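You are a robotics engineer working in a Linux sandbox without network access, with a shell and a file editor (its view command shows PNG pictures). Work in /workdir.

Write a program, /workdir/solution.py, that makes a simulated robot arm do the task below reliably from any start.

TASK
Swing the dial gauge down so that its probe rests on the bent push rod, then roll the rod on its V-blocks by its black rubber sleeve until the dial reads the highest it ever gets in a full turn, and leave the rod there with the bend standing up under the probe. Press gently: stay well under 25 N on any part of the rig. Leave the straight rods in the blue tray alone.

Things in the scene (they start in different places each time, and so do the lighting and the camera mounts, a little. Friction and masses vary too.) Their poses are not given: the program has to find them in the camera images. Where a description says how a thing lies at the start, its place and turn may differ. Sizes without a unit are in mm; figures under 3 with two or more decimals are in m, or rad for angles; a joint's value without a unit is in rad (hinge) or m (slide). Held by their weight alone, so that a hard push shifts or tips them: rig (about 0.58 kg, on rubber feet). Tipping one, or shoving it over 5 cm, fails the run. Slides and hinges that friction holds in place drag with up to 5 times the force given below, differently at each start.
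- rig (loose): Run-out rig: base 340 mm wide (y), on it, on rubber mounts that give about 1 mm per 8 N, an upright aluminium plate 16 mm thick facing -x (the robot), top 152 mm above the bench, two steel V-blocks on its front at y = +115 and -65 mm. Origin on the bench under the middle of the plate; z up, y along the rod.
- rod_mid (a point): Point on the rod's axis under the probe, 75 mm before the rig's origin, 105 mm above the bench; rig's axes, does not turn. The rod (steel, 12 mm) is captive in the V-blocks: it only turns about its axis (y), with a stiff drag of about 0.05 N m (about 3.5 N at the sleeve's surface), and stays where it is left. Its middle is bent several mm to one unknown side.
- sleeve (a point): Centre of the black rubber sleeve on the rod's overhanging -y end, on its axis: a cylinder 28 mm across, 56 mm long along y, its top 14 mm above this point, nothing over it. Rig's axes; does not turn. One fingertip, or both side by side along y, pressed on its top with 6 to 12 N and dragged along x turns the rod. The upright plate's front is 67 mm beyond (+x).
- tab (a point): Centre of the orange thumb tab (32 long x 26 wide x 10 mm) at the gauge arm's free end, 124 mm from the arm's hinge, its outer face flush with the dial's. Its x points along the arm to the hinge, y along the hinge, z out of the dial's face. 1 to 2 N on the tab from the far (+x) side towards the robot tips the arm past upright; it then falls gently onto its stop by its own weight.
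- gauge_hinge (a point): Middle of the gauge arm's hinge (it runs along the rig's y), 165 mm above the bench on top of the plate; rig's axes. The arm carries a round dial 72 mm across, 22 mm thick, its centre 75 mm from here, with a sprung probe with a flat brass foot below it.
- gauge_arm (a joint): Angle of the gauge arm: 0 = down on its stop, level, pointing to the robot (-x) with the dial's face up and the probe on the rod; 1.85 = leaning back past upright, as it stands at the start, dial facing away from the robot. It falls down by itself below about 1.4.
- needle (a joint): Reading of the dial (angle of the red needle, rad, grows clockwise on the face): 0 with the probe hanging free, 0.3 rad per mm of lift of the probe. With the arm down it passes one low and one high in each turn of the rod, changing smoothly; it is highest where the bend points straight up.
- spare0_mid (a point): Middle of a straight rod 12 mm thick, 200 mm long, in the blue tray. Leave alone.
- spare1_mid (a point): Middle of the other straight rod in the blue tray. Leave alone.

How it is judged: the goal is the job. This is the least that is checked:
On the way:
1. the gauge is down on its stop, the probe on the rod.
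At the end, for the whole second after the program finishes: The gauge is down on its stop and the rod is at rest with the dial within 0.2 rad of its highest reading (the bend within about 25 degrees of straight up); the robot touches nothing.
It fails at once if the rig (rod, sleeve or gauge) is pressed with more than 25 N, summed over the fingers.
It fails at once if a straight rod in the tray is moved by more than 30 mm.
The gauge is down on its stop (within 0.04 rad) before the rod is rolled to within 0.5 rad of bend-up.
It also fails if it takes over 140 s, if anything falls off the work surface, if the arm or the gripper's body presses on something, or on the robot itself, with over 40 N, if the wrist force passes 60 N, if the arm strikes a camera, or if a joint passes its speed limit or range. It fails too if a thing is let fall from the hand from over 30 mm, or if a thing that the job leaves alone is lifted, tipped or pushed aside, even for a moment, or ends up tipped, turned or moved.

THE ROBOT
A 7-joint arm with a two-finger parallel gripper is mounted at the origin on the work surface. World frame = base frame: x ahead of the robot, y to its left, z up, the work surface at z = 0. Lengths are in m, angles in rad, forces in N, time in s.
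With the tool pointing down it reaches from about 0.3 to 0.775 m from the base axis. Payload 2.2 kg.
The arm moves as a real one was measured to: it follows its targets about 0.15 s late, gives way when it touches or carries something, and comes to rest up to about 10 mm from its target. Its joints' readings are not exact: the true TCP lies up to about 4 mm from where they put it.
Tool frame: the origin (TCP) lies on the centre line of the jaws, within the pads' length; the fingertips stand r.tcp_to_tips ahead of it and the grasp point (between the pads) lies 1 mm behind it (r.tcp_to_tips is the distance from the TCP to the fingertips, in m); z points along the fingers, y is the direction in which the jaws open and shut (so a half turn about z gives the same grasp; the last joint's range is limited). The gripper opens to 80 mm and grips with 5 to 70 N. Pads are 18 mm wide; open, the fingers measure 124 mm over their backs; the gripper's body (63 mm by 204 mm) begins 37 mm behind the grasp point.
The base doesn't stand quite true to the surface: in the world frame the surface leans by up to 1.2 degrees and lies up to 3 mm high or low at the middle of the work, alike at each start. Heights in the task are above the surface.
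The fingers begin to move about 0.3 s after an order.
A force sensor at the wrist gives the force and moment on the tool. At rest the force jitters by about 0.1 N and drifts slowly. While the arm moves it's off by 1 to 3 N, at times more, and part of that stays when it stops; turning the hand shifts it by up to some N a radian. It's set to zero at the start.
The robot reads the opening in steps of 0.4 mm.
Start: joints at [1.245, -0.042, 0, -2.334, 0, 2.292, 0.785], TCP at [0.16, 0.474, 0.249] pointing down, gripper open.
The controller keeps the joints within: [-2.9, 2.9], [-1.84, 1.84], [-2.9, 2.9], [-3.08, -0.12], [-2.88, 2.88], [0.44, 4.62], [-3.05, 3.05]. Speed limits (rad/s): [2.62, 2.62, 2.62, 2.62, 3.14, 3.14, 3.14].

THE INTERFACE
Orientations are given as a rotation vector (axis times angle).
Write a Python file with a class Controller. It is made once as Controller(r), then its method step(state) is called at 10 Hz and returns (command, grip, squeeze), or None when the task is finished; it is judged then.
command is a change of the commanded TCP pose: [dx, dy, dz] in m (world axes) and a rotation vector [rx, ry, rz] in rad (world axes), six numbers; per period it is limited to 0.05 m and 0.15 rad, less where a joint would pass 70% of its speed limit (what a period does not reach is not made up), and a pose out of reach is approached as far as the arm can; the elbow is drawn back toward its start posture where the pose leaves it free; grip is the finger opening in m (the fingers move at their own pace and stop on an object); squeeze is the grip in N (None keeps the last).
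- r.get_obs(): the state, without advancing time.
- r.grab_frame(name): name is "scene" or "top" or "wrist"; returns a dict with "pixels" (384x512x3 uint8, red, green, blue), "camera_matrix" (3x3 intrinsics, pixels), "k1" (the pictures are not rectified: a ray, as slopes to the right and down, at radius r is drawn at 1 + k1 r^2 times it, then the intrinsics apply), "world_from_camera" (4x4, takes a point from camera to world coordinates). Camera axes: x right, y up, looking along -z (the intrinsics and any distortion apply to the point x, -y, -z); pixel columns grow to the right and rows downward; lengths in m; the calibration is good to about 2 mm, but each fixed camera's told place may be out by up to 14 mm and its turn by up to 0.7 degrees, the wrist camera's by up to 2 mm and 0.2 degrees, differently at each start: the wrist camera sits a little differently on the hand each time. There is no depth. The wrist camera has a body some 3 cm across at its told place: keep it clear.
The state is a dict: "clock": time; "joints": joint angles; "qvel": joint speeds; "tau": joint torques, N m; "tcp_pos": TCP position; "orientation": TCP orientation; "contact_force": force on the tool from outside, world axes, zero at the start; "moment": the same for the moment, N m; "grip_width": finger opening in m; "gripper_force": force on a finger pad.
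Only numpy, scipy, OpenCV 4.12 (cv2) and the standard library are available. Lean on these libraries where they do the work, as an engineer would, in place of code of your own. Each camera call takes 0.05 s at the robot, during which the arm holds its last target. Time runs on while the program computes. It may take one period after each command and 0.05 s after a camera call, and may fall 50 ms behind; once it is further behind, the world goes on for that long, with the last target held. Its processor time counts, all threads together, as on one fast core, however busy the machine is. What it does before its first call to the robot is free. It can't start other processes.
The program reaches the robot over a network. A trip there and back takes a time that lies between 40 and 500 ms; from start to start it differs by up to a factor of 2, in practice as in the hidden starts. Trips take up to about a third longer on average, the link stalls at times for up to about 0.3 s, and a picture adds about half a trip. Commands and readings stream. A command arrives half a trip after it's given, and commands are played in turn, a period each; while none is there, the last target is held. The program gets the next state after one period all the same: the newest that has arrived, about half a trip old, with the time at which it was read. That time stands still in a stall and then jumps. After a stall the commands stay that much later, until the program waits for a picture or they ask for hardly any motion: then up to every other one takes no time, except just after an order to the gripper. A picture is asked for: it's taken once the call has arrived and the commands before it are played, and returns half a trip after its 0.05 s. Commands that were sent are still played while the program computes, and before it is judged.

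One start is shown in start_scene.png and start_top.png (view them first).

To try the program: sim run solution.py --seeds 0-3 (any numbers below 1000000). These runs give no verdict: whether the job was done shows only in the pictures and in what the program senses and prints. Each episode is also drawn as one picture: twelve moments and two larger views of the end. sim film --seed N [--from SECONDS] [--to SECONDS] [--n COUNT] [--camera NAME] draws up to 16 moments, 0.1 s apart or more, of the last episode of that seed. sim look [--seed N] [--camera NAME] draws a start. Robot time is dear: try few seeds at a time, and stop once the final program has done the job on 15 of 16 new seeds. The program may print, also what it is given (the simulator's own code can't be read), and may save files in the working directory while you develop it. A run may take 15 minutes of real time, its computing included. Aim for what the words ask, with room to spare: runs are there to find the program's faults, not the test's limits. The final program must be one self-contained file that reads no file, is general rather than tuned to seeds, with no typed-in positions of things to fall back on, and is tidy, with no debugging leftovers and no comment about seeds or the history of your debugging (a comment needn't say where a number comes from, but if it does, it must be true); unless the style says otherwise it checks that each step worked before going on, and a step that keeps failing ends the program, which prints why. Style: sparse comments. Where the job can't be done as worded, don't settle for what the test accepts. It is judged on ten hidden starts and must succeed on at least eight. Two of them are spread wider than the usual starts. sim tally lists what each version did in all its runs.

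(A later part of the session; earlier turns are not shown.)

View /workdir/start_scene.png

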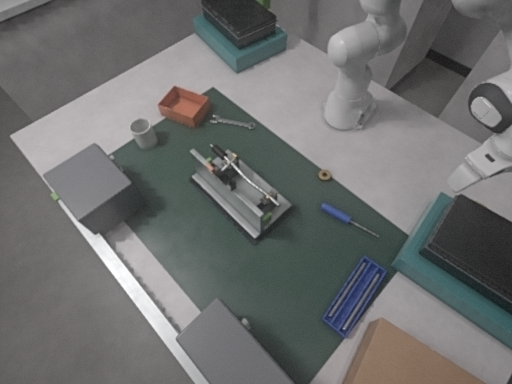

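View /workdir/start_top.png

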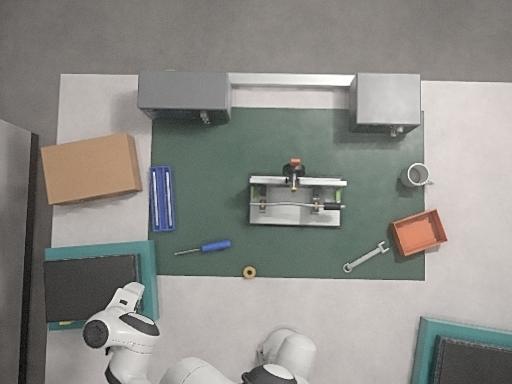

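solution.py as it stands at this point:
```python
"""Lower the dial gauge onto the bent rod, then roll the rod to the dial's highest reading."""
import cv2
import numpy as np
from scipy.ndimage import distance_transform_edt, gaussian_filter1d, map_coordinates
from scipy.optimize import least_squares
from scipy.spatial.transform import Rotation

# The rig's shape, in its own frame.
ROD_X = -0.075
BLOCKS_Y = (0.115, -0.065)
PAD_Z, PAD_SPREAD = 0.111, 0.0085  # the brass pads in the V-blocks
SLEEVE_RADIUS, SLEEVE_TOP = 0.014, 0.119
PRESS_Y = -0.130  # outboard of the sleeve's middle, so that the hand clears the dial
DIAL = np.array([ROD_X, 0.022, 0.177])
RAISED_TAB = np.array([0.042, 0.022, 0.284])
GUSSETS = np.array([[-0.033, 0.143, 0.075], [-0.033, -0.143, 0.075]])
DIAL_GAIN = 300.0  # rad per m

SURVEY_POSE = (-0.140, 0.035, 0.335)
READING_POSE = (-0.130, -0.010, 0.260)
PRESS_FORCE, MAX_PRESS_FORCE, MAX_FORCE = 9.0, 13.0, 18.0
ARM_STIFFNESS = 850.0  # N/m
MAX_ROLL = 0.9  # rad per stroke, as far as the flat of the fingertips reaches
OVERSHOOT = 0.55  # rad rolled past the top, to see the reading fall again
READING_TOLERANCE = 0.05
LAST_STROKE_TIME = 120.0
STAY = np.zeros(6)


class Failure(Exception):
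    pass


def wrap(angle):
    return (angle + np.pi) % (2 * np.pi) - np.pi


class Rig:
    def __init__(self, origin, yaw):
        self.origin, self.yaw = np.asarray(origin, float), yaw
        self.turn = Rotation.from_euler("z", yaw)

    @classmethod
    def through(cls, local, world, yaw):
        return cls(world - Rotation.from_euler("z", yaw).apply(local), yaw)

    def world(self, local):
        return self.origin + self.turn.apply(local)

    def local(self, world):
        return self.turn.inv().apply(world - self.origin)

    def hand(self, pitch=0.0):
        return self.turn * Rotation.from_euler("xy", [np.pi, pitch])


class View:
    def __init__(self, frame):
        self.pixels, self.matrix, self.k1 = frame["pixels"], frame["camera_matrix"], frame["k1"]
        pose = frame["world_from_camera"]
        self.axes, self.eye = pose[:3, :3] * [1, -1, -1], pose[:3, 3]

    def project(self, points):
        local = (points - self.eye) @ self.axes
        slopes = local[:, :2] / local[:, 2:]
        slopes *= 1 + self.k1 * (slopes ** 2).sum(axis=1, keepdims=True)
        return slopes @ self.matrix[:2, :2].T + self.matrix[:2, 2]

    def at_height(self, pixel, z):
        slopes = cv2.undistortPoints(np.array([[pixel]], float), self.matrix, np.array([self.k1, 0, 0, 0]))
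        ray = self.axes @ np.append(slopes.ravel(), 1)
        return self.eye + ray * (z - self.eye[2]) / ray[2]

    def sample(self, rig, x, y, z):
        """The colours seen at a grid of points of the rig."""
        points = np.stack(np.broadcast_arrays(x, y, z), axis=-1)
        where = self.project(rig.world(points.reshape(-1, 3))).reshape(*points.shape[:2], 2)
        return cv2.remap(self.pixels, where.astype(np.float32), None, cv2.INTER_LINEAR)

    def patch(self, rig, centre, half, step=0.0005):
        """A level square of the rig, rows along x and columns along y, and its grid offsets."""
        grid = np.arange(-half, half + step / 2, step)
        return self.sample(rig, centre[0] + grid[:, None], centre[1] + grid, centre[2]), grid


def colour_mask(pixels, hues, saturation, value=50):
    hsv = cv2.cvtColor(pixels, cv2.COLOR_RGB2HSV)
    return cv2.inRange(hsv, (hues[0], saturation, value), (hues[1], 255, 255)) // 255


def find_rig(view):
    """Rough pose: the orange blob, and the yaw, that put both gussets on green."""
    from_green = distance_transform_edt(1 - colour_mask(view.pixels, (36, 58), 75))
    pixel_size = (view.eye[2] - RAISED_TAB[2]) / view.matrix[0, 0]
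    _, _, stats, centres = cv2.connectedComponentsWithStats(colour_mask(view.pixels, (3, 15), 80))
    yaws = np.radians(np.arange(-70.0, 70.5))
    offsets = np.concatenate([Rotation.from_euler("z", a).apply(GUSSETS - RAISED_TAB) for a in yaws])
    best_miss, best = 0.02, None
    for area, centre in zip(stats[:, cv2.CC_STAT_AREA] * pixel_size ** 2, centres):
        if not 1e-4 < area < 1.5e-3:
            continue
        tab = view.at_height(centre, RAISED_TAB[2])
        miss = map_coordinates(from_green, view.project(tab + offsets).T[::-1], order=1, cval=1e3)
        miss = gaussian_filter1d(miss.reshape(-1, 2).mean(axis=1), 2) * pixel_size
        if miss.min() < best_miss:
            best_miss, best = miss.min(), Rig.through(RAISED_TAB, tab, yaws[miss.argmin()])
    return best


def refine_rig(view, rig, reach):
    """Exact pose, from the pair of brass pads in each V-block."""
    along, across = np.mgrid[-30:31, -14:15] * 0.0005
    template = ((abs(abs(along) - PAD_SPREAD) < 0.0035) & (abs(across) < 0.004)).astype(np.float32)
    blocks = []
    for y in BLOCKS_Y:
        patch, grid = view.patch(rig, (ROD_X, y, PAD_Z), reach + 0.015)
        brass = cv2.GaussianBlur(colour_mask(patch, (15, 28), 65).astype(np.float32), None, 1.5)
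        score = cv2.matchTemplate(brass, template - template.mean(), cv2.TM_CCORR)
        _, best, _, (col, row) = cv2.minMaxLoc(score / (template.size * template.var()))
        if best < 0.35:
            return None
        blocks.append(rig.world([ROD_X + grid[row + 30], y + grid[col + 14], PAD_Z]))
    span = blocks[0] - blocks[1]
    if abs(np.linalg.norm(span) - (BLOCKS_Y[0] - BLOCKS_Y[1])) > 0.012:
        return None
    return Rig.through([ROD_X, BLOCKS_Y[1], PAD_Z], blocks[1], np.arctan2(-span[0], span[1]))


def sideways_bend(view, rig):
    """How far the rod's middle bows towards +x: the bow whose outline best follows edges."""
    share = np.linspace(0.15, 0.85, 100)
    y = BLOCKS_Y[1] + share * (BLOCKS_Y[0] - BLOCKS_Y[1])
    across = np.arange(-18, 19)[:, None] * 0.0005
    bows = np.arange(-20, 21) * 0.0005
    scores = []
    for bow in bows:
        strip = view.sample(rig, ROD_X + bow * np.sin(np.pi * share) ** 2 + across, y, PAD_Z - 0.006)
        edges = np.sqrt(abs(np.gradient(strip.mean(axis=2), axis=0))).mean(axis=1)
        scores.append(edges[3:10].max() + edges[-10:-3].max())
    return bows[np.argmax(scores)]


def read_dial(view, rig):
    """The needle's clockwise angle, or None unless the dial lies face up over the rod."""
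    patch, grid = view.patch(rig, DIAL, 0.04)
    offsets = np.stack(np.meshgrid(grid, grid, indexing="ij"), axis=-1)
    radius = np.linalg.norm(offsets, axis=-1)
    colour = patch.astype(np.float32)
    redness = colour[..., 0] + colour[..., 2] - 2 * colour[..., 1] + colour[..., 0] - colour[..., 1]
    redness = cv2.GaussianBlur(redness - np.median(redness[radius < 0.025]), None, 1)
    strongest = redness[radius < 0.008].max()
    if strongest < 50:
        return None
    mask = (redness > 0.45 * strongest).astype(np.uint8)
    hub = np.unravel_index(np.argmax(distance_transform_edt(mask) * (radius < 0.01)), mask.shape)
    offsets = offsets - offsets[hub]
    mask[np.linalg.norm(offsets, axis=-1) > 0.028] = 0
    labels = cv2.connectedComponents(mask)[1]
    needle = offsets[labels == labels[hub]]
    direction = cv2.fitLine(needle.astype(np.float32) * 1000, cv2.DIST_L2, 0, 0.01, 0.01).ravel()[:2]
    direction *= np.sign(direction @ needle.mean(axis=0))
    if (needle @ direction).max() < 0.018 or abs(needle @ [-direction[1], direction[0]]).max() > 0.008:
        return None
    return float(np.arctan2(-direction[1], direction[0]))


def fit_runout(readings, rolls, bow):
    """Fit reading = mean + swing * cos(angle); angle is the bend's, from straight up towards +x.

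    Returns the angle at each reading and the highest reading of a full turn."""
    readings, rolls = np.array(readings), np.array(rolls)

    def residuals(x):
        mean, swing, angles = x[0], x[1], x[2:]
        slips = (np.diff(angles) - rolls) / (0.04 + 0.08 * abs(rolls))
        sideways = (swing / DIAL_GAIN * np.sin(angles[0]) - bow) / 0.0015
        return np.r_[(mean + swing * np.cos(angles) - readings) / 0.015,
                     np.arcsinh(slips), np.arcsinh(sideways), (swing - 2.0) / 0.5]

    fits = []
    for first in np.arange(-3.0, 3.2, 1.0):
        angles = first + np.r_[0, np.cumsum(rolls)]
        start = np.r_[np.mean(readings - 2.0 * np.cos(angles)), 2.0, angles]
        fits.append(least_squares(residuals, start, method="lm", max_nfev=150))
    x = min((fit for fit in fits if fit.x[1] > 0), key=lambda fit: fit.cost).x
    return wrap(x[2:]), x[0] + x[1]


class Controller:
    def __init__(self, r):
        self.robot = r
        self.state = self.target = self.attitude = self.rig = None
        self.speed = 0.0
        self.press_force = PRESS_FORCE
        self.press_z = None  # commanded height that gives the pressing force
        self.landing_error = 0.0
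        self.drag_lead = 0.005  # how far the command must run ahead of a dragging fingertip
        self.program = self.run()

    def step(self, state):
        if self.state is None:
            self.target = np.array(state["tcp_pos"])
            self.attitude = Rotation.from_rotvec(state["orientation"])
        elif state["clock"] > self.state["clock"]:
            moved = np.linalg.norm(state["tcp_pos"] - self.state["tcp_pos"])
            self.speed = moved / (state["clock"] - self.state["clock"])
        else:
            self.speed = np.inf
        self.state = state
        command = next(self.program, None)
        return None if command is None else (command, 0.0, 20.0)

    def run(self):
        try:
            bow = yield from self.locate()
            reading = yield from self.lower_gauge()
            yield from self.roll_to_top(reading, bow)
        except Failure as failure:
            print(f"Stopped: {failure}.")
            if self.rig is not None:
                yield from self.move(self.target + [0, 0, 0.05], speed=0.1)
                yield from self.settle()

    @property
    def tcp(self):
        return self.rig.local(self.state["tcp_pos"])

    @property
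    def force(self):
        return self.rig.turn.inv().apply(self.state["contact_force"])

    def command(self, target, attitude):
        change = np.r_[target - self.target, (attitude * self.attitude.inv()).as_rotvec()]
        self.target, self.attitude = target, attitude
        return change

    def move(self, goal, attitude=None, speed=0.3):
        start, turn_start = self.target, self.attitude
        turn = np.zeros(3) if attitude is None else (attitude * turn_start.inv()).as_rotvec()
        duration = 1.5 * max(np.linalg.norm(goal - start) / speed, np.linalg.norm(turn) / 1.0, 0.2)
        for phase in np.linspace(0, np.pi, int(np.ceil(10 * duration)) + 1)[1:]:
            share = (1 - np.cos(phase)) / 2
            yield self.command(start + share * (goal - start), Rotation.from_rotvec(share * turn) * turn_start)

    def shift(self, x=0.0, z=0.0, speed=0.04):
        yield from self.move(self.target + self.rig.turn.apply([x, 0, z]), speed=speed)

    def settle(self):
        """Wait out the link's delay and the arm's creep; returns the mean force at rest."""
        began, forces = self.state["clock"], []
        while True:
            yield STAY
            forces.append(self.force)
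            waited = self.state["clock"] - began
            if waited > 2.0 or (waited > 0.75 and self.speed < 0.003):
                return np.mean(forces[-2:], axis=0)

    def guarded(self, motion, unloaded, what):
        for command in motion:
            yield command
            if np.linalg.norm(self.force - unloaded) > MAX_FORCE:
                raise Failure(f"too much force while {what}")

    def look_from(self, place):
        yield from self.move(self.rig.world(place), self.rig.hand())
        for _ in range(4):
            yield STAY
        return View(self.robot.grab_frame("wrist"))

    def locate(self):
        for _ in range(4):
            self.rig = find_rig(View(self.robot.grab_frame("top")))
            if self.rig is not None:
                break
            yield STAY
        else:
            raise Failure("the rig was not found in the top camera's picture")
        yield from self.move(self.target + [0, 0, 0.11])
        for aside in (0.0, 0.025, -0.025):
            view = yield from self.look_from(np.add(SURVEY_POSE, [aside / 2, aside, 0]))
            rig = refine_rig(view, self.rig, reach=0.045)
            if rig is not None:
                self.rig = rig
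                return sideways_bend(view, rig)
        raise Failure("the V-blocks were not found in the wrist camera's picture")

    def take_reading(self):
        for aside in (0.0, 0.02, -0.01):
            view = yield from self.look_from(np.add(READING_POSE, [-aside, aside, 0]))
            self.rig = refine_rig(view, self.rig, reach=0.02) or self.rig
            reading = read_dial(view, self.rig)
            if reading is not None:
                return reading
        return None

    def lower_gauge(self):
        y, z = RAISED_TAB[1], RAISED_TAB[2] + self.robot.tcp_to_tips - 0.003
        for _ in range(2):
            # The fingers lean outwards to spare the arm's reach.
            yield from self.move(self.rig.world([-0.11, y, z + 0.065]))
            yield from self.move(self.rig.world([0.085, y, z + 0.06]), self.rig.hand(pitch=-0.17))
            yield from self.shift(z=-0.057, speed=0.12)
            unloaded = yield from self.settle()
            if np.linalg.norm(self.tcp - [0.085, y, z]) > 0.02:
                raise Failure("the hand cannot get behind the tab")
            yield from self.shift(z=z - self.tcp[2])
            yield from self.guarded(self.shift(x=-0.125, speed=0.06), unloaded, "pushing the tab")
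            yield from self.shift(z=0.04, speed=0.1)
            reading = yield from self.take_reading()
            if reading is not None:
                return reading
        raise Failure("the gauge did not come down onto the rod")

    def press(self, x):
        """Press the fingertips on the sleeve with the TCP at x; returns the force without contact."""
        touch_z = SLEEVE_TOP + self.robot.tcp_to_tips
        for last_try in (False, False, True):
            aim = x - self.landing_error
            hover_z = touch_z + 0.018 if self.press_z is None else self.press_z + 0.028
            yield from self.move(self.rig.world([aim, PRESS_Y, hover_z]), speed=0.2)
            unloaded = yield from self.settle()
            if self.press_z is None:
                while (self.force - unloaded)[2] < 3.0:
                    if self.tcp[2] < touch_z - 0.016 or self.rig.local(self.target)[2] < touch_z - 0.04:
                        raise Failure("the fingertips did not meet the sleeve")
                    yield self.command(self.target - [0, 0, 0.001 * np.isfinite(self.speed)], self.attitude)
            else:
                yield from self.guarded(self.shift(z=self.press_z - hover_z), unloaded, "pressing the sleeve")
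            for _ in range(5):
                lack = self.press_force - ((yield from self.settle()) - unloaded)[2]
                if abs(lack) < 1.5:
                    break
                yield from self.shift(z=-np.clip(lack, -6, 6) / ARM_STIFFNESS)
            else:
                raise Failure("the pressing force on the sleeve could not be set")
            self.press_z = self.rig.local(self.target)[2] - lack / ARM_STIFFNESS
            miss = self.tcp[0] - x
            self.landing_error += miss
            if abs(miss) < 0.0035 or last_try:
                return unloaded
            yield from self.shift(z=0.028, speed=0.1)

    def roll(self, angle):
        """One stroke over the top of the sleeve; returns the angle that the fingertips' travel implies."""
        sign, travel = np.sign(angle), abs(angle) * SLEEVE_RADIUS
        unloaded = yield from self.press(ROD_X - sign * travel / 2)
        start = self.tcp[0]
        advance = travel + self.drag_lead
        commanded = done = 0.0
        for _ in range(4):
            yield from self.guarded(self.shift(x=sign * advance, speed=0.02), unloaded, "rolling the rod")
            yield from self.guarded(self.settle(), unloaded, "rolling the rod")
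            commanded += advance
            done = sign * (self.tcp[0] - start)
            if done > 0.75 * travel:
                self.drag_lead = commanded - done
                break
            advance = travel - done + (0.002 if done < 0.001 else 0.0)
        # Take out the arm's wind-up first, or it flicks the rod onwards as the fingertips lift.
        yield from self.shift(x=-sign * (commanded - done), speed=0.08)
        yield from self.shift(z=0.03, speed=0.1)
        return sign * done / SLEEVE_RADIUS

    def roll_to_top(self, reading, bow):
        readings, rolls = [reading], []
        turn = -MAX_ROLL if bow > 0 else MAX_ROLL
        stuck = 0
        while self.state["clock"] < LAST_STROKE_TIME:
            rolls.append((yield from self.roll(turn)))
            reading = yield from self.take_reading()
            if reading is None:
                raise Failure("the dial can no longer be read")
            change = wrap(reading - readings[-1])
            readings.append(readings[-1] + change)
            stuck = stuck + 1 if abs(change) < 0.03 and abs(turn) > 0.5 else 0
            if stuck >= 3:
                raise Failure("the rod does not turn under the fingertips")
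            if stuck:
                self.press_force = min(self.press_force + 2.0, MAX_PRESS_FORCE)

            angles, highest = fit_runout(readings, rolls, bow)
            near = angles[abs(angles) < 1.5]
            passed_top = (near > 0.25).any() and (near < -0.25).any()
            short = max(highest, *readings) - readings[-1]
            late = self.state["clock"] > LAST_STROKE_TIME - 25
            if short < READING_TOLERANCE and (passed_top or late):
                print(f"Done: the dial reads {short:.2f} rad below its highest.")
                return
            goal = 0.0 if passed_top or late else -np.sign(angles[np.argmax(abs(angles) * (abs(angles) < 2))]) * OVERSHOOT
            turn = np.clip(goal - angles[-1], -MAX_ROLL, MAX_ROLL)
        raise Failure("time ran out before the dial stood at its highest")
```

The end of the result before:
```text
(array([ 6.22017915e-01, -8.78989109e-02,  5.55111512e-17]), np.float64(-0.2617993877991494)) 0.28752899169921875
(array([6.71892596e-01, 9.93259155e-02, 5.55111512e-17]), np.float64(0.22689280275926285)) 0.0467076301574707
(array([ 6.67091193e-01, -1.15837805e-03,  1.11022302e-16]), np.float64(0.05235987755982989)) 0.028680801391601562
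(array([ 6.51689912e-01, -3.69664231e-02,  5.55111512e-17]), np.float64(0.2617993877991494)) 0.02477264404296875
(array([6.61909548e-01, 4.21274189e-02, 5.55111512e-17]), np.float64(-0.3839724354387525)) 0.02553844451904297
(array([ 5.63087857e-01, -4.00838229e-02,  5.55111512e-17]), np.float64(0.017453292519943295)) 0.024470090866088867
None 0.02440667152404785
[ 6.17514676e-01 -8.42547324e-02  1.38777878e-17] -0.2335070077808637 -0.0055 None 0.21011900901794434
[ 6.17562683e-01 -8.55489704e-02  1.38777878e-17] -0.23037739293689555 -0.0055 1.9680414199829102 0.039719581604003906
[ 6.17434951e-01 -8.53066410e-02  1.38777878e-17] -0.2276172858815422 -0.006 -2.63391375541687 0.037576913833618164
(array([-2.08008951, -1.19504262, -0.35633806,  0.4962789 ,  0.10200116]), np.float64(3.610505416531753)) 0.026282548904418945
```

```bash
cd /workdir; python3 - <<'E'
import pickle,time,cv2,numpy as np
from solution import *
out=[]
for p,c in zip([f'pics/look_{i}.png' for i in range(1,7)]+['start_top.png'],[(311,148),(241,136),(277,136),(286,143),(269,135),(291,170),(295,162)]):
    im=cv2.imread(p);a=im[c[1]-15:c[1]+65,c[0]-65:c[0]+65]
    g=colour_mask(a[...,::-1].copy(),(36,58),75);o=colour_mask(a[...,::-1].copy(),(3,15),80)
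    b=a//3;b[g>0]=(0,255,0);b[o>0]=(0,128,255);out.append(np.hstack([a,b]))
    print(g.sum(),o.sum())
out.append(out[0]*0)
cv2.imwrite('m.png',cv2.resize(np.hstack([np.vstack(out[:4]),np.vstack(out[4:])]),None,fx=3,fy=3,interpolation=0))
h=cv2.cvtColor(im,cv2.COLOR_BGR2HSV);print(h[158:167,295],h[192,251:260],h[194,334:342])
E
```

View /workdir/m.png

```text
44 90
60 98
44 74
29 68
13 113
65 86
5 40
[[ 14  74 137]
 [ 11  78 195]
 [ 10  87 220]
 [  9  99 204]
 [  9 122 157]
 [  8 138 118]
 [  8 114 112]
 [  9  91 104]
 [ 10  59 104]] [[ 54  21 123]
 [ 52  29 131]
 [ 51  49 105]
 [ 50  67  92]
 [ 50  59  99]
 [ 50  59  90]
 [ 49  54  80]
 [ 51  39  84]
 [ 50  31  74]] [[ 47  50  97]
 [ 47  81  94]
 [ 47  65 157]
 [ 48  62 193]
 [ 48  59 196]
 [ 49  54 176]
 [ 51  46 133]
 [ 56  35 110]]
```

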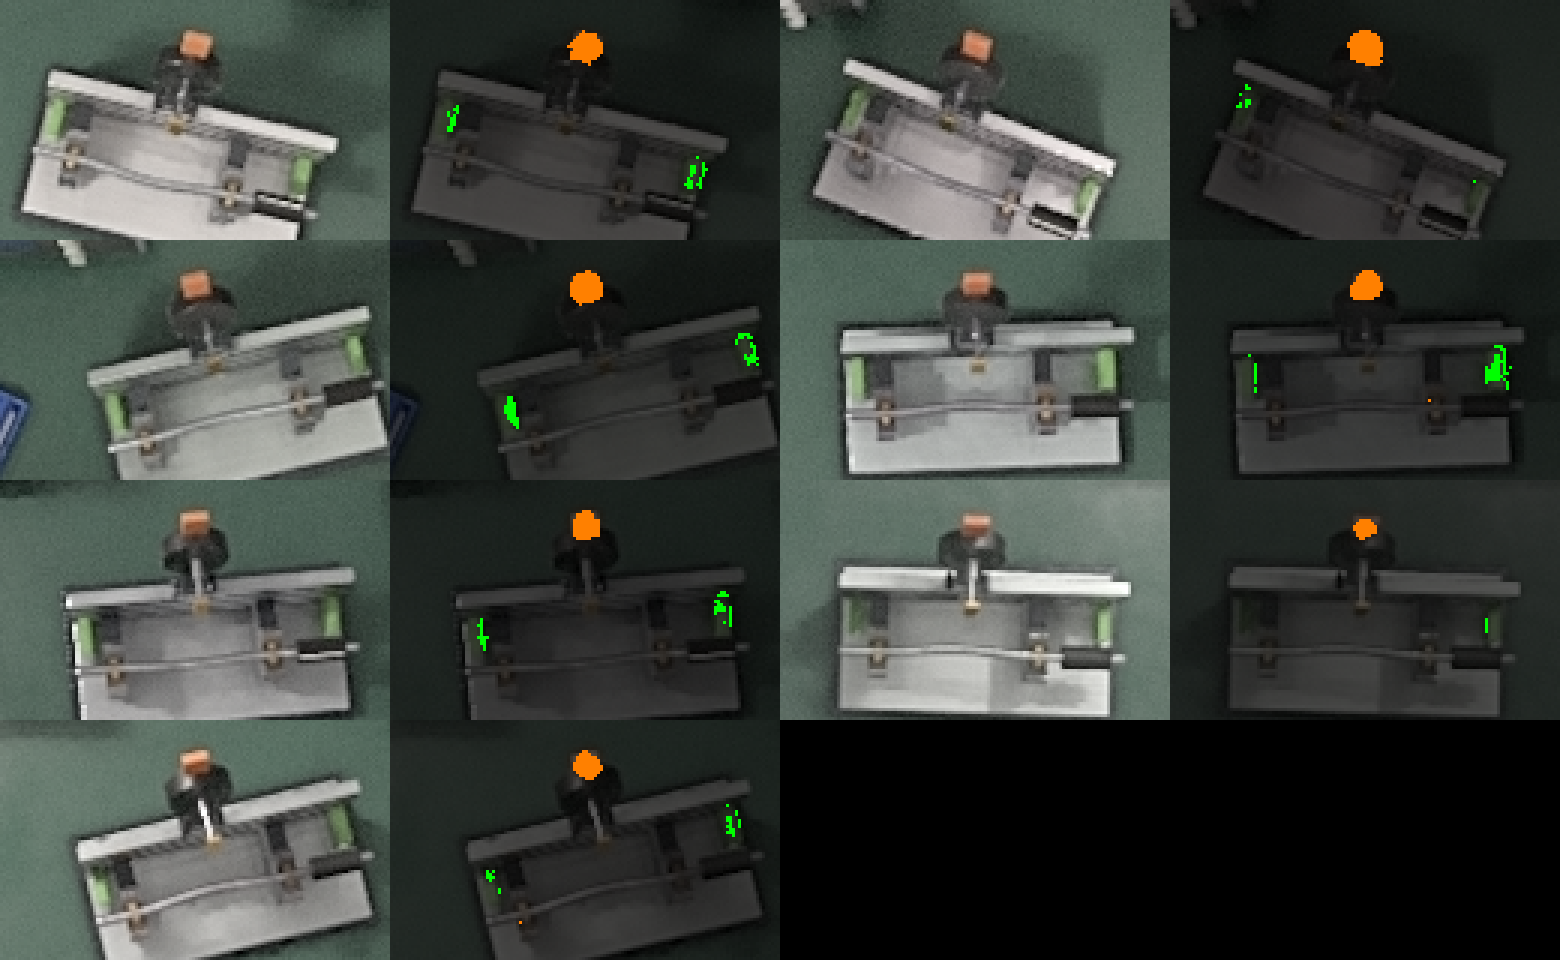

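```bash
cd /workdir; python3 - <<'E'
import re
s=open('solution.py').read()
a=s.index('def colour_mask');b=s.index('def refine_rig')
s=s[:a]+'''def small_spots(channel):
    channel = cv2.GaussianBlur(channel, None, 1.2)
    return cv2.morphologyEx(channel, cv2.MORPH_TOPHAT, np.ones((15, 15), np.uint8))


def find_rig(view):
    """Rough pose: the orange spot, and the yaw, that put both gussets on light green."""
    red, green, blue = cv2.split(view.pixels.astype(np.float32))
    orange = small_spots(np.maximum(red - green, 0))
    lime = small_spots(np.maximum(green - blue - 3 * np.maximum(red - green, 0), 0))
    yaws = np.radians(np.arange(-70.0, 70.5))
    offsets = np.concatenate([Rotation.from_euler("z", a).apply(GUSSETS - RAISED_TAB) for a in yaws])
    best_score, best = 8.0, None
    for row, col in np.argwhere((orange > 15) & (orange == maximum_filter(orange, 9))):
        tab = view.at_height((col, row), RAISED_TAB[2])
        seen = map_coordinates(lime, view.project(tab + offsets).T[::-1], order=1).reshape(-1, 2)
        score = gaussian_filter1d(np.sqrt(seen.prod(axis=1)), 2)
        if score.max() > best_score:
            best_score, best = score.max(), Rig.through(RAISED_TAB, tab, yaws[score.argmax()])
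    return best


'''+s[b:]
s=s.replace("gaussian_filter1d, map_coordinates","gaussian_filter1d, map_coordinates, maximum_filter")
s=s.replace('''        brass = cv2.GaussianBlur(colour_mask(patch, (15, 28), 65).astype(np.float32), None, 1.5)
        score = cv2.matchTemplate(brass, template - template.mean(), cv2.TM_CCORR)
        _, best, _, (col, row) = cv2.minMaxLoc(score / (template.size * template.var()))
        if best < 0.35:
''','''        red, green, blue = cv2.split(patch.astype(np.float32))
        brass = np.maximum(np.minimum(red - blue, 3 * (red - green)), 0) / (red + 40)
        score = cv2.matchTemplate(brass, template - template.mean(), cv2.TM_CCORR)
        _, best, _, (col, row) = cv2.minMaxLoc(score / (template.size * template.var()))
        if best < 0.08:
''')
s=s.replace('''            goal = 0.0 if passed_top or late else -np.sign(angles[np.argmax(abs(angles) * (abs(angles) < 2))]) * OVERSHOOT
''','''            came_from = np.sign(angles[abs(angles) > 0.25][-1:].sum() or -turn)
            goal = 0.0 if passed_top or late else -came_from * OVERSHOOT
''')
open('solution.py','w').write(s)
E
for s in $(seq 100 123); do sim look --seed $s --camera top >/dev/null; done
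cat > t1.py <<'E'
import pickle,time,cv2,numpy as np
src=open('solution.py').read().replace("        if score.max() > best_score:","        SC.append(round(float(score.max()),1))\n        if score.max() > best_score:").replace("        if best < 0.08:","        SC.append(round(best,2))\n        if best < 0.08:")
SC=[];exec(src);np.set_printoptions(precision=4,suppress=True)
f,_=pickle.load(open('d/p0.pkl','rb'));out=[]
for p in [f'pics/look_{i}.png' for i in [*range(1,7),*range(10,34)]]+['start_top.png']:
    SC.clear();im=cv2.imread(p);v=View(dict(f['top'],pixels=im[...,::-1].copy()));r=find_rig(v);print(r and (r.origin,round(r.yaw,2)),sorted(SC)[::-1][:3])
    for q in v.project(r.world([[-.075,.115,.11],[-.075,-.065,.11],[-.075,-.12,.11]])):cv2.circle(im,q.round().astype(int),2,(0,0,255),-1)
    out.append(im[100:260,170:390])
cv2.imwrite('m.png',np.vstack([np.hstack(out[i:i+6]) for i in range(1,31,6)]))
fr,_=pickle.load(open('d/e2.pkl','rb'));W=[View(f) for f in fr if f['name']=='wrist']
r0=Rig([0.63,-0.1,0],-.2)
for i in(0,1,4):
    SC.clear();r=refine_rig(W[i],r0,.045);print(r.origin,r.yaw,SC)
E
python3 t1.py
```

View /workdir/m.png

```text
(array([ 0.623 , -0.0867,  0.    ]), np.float64(-0.3)) [30.0, 1.1, 0.8]
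(array([0.6717, 0.1011, 0.    ]), np.float64(0.17)) [28.1, 0.9, 0.8]
(array([0.6712, 0.0012, 0.    ]), np.float64(-0.02)) [23.9, 1.0, 0.3]
(array([ 0.6554, -0.0343,  0.    ]), np.float64(0.21)) [26.0, 0.9, 0.8]
(array([0.6636, 0.0426, 0.    ]), np.float64(-0.4)) [25.1, 5.9, 1.7]
(array([ 0.5644, -0.0371,  0.    ]), np.float64(-0.05)) [32.6, 1.9, 1.1]
(array([0.5284, 0.1598, 0.    ]), np.float64(0.07)) [30.1, 0.0]
(array([ 0.5519, -0.0639,  0.    ]), np.float64(-0.24)) [33.8, 0.0]
(array([ 0.5094, -0.002 ,  0.    ]), np.float64(-0.16)) [22.2, 0.6, 0.3]
(array([0.7002, 0.0177, 0.    ]), np.float64(0.16)) [26.6, 0.7, 0.6]
(array([0.6045, 0.0119, 0.    ]), np.float64(-0.03)) [28.7, 3.1, 0.4]
(array([0.6296, 0.0071, 0.    ]), np.float64(-0.14)) [26.0, 0.0, 0.0]
(array([0.6155, 0.0485, 0.    ]), np.float64(0.33)) [36.0, 1.4, 1.1]
(array([0.618 , 0.0499, 0.    ]), np.float64(0.12)) [18.7]
(array([ 0.522 , -0.0246,  0.    ]), np.float64(-0.31)) [21.2, 2.8, 1.5]
(array([0.566 , 0.0686, 0.    ]), np.float64(0.28)) [24.4, 2.0, 0.6]
(array([ 0.5658, -0.1893,  0.    ]), np.float64(0.38)) [28.5, 0.8, 0.2]
(array([ 0.6109, -0.0662,  0.    ]), np.float64(-0.35)) [19.9, 3.0, 1.9]
(array([0.6486, 0.0118, 0.    ]), np.float64(-0.31)) [21.6, 0.0, 0.0]
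(array([ 0.5705, -0.0852,  0.    ]), np.float64(-0.17)) [26.5, 0.2]
(array([0.6362, 0.1498, 0.    ]), np.float64(-0.26)) [26.8, 1.7, 1.5]
(array([0.5606, 0.0171, 0.    ]), np.float64(-0.14)) [21.1, 1.9]
(array([0.5581, 0.0717, 0.    ]), np.float64(0.47)) [35.2, 0.2, 0.0]
(array([ 0.5756, -0.0568,  0.    ]), np.float64(-0.28)) [23.5, 0.0, 0.0]
(array([0.6469, 0.1197, 0.    ]), np.float64(0.24)) [36.2, 0.0]
(array([ 0.5642, -0.0211,  0.    ]), np.float64(-0.28)) [31.7, 1.1]
(array([ 0.5487, -0.1691,  0.    ]), np.float64(0.0)) [28.1, 0.1]
(array([0.5787, 0.0667, 0.    ]), np.float64(0.54)) [18.9, 1.0, 0.0]
(array([ 0.628 , -0.1527,  0.    ]), np.float64(-0.09)) [21.4, 1.1, 0.6]
(array([ 0.6335, -0.1483,  0.    ]), np.float64(-0.12)) [24.1, 0.7, 0.7]
(array([ 0.5875, -0.0479,  0.    ]), np.float64(-0.09)) [19.5, 0.9, 0.6]
[ 0.6172 -0.0851  0.    ] -0.2389774637399711 [0.18, 0.19]
[ 0.6175 -0.0848  0.    ] -0.22761728588154279 [0.21, 0.21]
[ 0.6169 -0.0852  0.    ] -0.22754124372391676 [0.2, 0.21]
```

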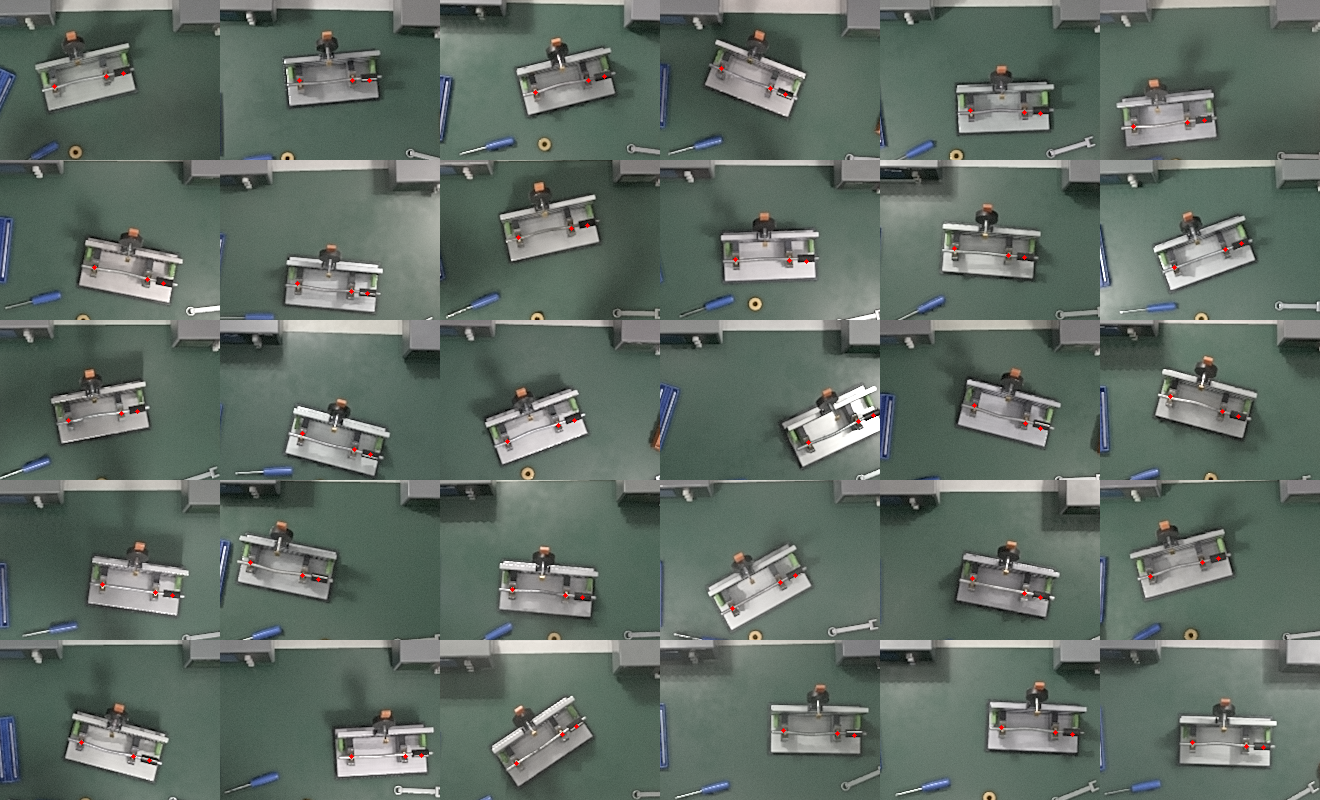

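```bash
cd /workdir; cat solution.py dev.py > x.py; sim run x.py --seeds 1-3
```

```text
seed 1: ran (61.35 s, 0.05 s of it while the program computed)
  peaks (forces smoothed over 0.04 s; joint_speed as a share of its limit): {'wrist_N': 14.17, 'joint_speed': 0.42}
  printed:
    t 12.7-23.2 want -68.7 at [ -68.6 -126.6  124.3] F [-1.1  0.3  8.4] roll -0.90 got -1.84 lead 5.4 Fx 5.2 Fz 12.7 t 29.3
      fit [2.328 0.491] top 4.315 rd [1.138 4.092] bow 4.5
    t 30.6-35.3 want -68.7 at [ -69.3 -126.7  124.2] F [-2.6  0.8  9.4] roll -0.90 got -2.02 lead 3.4 Fx 5.5 Fz 13.9 t 40.6
      fit [ 2.244  0.378 -1.666] top 4.227 rd [1.138 4.092 2.143] bow 4.5
    t 41.9-46.6 want -81.3 at [ -81.1 -127.2  124.3] F [-3.6  0.9  8.9] roll 0.90 got 1.08 lead 0.8 Fx 5.8 Fz 9.9 t 49.5
      fit [ 2.242  0.38  -1.666 -0.58 ] top 4.228 rd [1.138 4.092 2.143 3.916] bow 4.5
    t 50.9-55.5 want -79.1 at [ -79.2 -127.1  124.3] F [-3.2  0.9  9.1] roll 0.58 got 0.49 lead 2.1 Fx 4.8 Fz 9.9 t 57.9
      fit [ 2.219  0.317 -1.646 -0.54  -0.059] top 4.186 rd [1.138 4.092 2.143 3.916 4.181] bow 4.5
    Done: the dial reads 0.00 rad below its highest.
    file 221139223 (array([0.672, 0.109, 0.   ]), np.float64(0.218))
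seed 2: ran (61.38 s)
  peaks (forces smoothed over 0.04 s; joint_speed as a share of its limit): {'wrist_N': 13.98, 'joint_speed': 0.38}
  printed:
    t 13.0-25.1 want -81.3 at [ -80.2 -126.5  122.5] F [-0.7 -0.  10.2] roll 0.90 got 1.29 lead -0.5 Fx 5.3 Fz 11.5 t 28.3
      fit [-2.812 -1.493] top 4.867 rd [0.752 2.918] bow -2.0
    t 29.7-34.6 want -81.3 at [ -83.1 -126.4  122.2] F [-3.1  1.1  9.2] roll 0.90 got 0.71 lead 2.2 Fx 6.1 Fz 10.6 t 37.3
      fit [-2.667 -1.317 -0.624] top 4.338 rd [0.752 2.918 3.98 ] bow -2.0
    t 38.7-43.6 want -81.3 at [ -81.4 -126.5  122.6] F [-3.5  0.9  9.3] roll 0.90 got 1.03 lead 0.4 Fx 5.6 Fz 9.8 t 46.6
      fit [-2.558 -1.237 -0.458  0.61 ] top 4.171 rd [0.752 2.918 3.98  3.834] bow -2.0
    t 48.0-52.7 want -70.7 at [ -70.9 -126.3  122.8] F [-2.5  0.9  9.2] roll -0.61 got -0.64 lead 15.6 Fx 4.4 Fz 14.1 t 57.9
      fit [-2.558 -1.237 -0.458  0.611 -0.032] top 4.171 rd [0.752 2.918 3.98  3.834 4.17 ] bow -2.0
    Done: the dial reads 0.00 rad below its highest.
    file 221139437 (array([0.665, 0.007, 0.   ]), np.float64(0.115))
seed 3: ran (79.1 s)
  peaks (forces smoothed over 0.04 s; joint_speed as a share of its limit): {'wrist_N': 15.11, 'joint_speed': 0.35}
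  printed:
    t 13.0-23.4 want -68.7 at [ -67.9 -125.5  122.4] F [-0.6  0.4  8.3] roll -0.90 got -0.99 lead 14.0 Fx 5.7 Fz 13.0 t 28.1
      fit [2.753 1.816] top 6.088 rd [2.669 3.881] bow 3.5
    t 29.4-34.0 want -68.7 at [ -69.4 -124.6  122.3] F [-2.5  1.2  9.2] roll -0.90 got -0.91 lead 13.9 Fx 5.2 Fz 14.1 t 37.6
      fit [ 1.635  0.666 -0.238] top 4.186 rd [2.669 3.881 4.146] bow 3.5
    t 39.0-43.5 want -72.8 at [ -72.8 -124.7  122.5] F [-2.7  1.4  9.1] roll -0.31 got -0.26 lead 14.6 Fx 4.0 Fz 14.0 t 46.6
      fit [ 1.685  0.671 -0.172 -0.372] top 4.172 rd [2.669 3.881 4.146 4.085] bow 3.5
    t 47.9-52.5 want -77.6 at [ -77.6 -124.8  122.5] F [-2.9  1.8  8.9] roll 0.37 got 1.53 lead -1.6 Fx 4.5 Fz 9.2 t 55.7
      fit [ 1.552  0.608 -0.064 -0.3    1.408] top 4.151 rd [2.669 3.881 4.146 4.085 2.884] bow 3.5
    t 57.1-61.7 want -68.7 at [ -68.8 -125.   122.3] F [-2.   1.7  8.8] roll -0.90 got -0.72 lead 15.0 Fx 6.0 Fz 13.6 t 66.2
      fit [ 1.612  0.629 -0.079 -0.313  1.46   0.786] top 4.153 rd [2.669 3.881 4.146 4.085 2.884 3.733] bow 3.5
    t 67.4-72.2 want -69.5 at [ -69.4 -124.4  122.3] F [-2.4  1.7  9.2] roll -0.79 got -0.82 lead 14.5 Fx 5.3 Fz 13.8 t 75.9
      fit [ 1.64   0.657 -0.176 -0.363  1.486  0.812 -0.01 ] top 4.174 rd [2.669 3.881 4.146 4.085 2.884 3.733 4.176] bow 3.5
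    Done: the dial reads 0.00 rad below its highest.
    file 221139150 (array([ 0.635, -0.001,  0.   ]), np.float64(0.264))
seed 1 drawn, picture: /workdir/pics/film_6_1.png
seed 2 drawn, picture: /workdir/pics/film_6_2.png
seed 3 drawn, picture: /workdir/pics/film_6_3.png
3 run
```

```bash
cd /workdir; cat > pl.py <<'E'
import sys,pickle,numpy as np,cv2
from scipy.spatial.transform import Rotation as Rot
rows=[]
for nm in sys.argv[1:]:
    nm,t0,t1=(nm.split(':')+['12','80'])[:3];t0=float(t0);t1=float(t1)
    fr,log,(o,yaw)=pickle.load(open(f'd/r{nm}.pkl','rb'));Ri=Rot.from_euler('z',-yaw)
    t=np.array([l['clock'] for l in log]);P=Ri.apply([l['p']-o for l in log])*1e3;X=Ri.apply([l['tcp_pos']-o for l in log])*1e3;F=Ri.apply([l['contact_force'] for l in log])
    im=np.full((500,1800,3),255,'u1');T=(t-t0)/(t1-t0)*1800
    for s in range(int(t0),int(t1)):
        x=int((s-t0)/(t1-t0)*1800);cv2.line(im,(x,0),(x,500),(230,230,230))
        if s%2==0:cv2.putText(im,str(s),(x,495),0,.4,(0,0,0))
    for y in range(0,500,25):cv2.line(im,(0,y),(1800,y),(120,120,120) if y in(125,275,425) else (230,230,230))
    for v,y0,c in[(P[:,0]+75,125,(255,150,150)),(X[:,0]+75,125,(255,0,0)),(P[:,2]-123,275,(150,220,150)),(X[:,2]-123,275,(0,130,0)),(F[:,0],425,(255,0,255)),(F[:,2],425,(0,0,255))]:
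        cv2.polylines(im,[np.c_[T,y0-5*np.clip(v,-30,25)].astype('i4')],False,c,1,cv2.LINE_AA)
    rows.append(im)
cv2.imwrite('m.png',np.vstack(rows))
E
python3 pl.py 221139223:12:60 221139150:12:60
```

View /workdir/m.png

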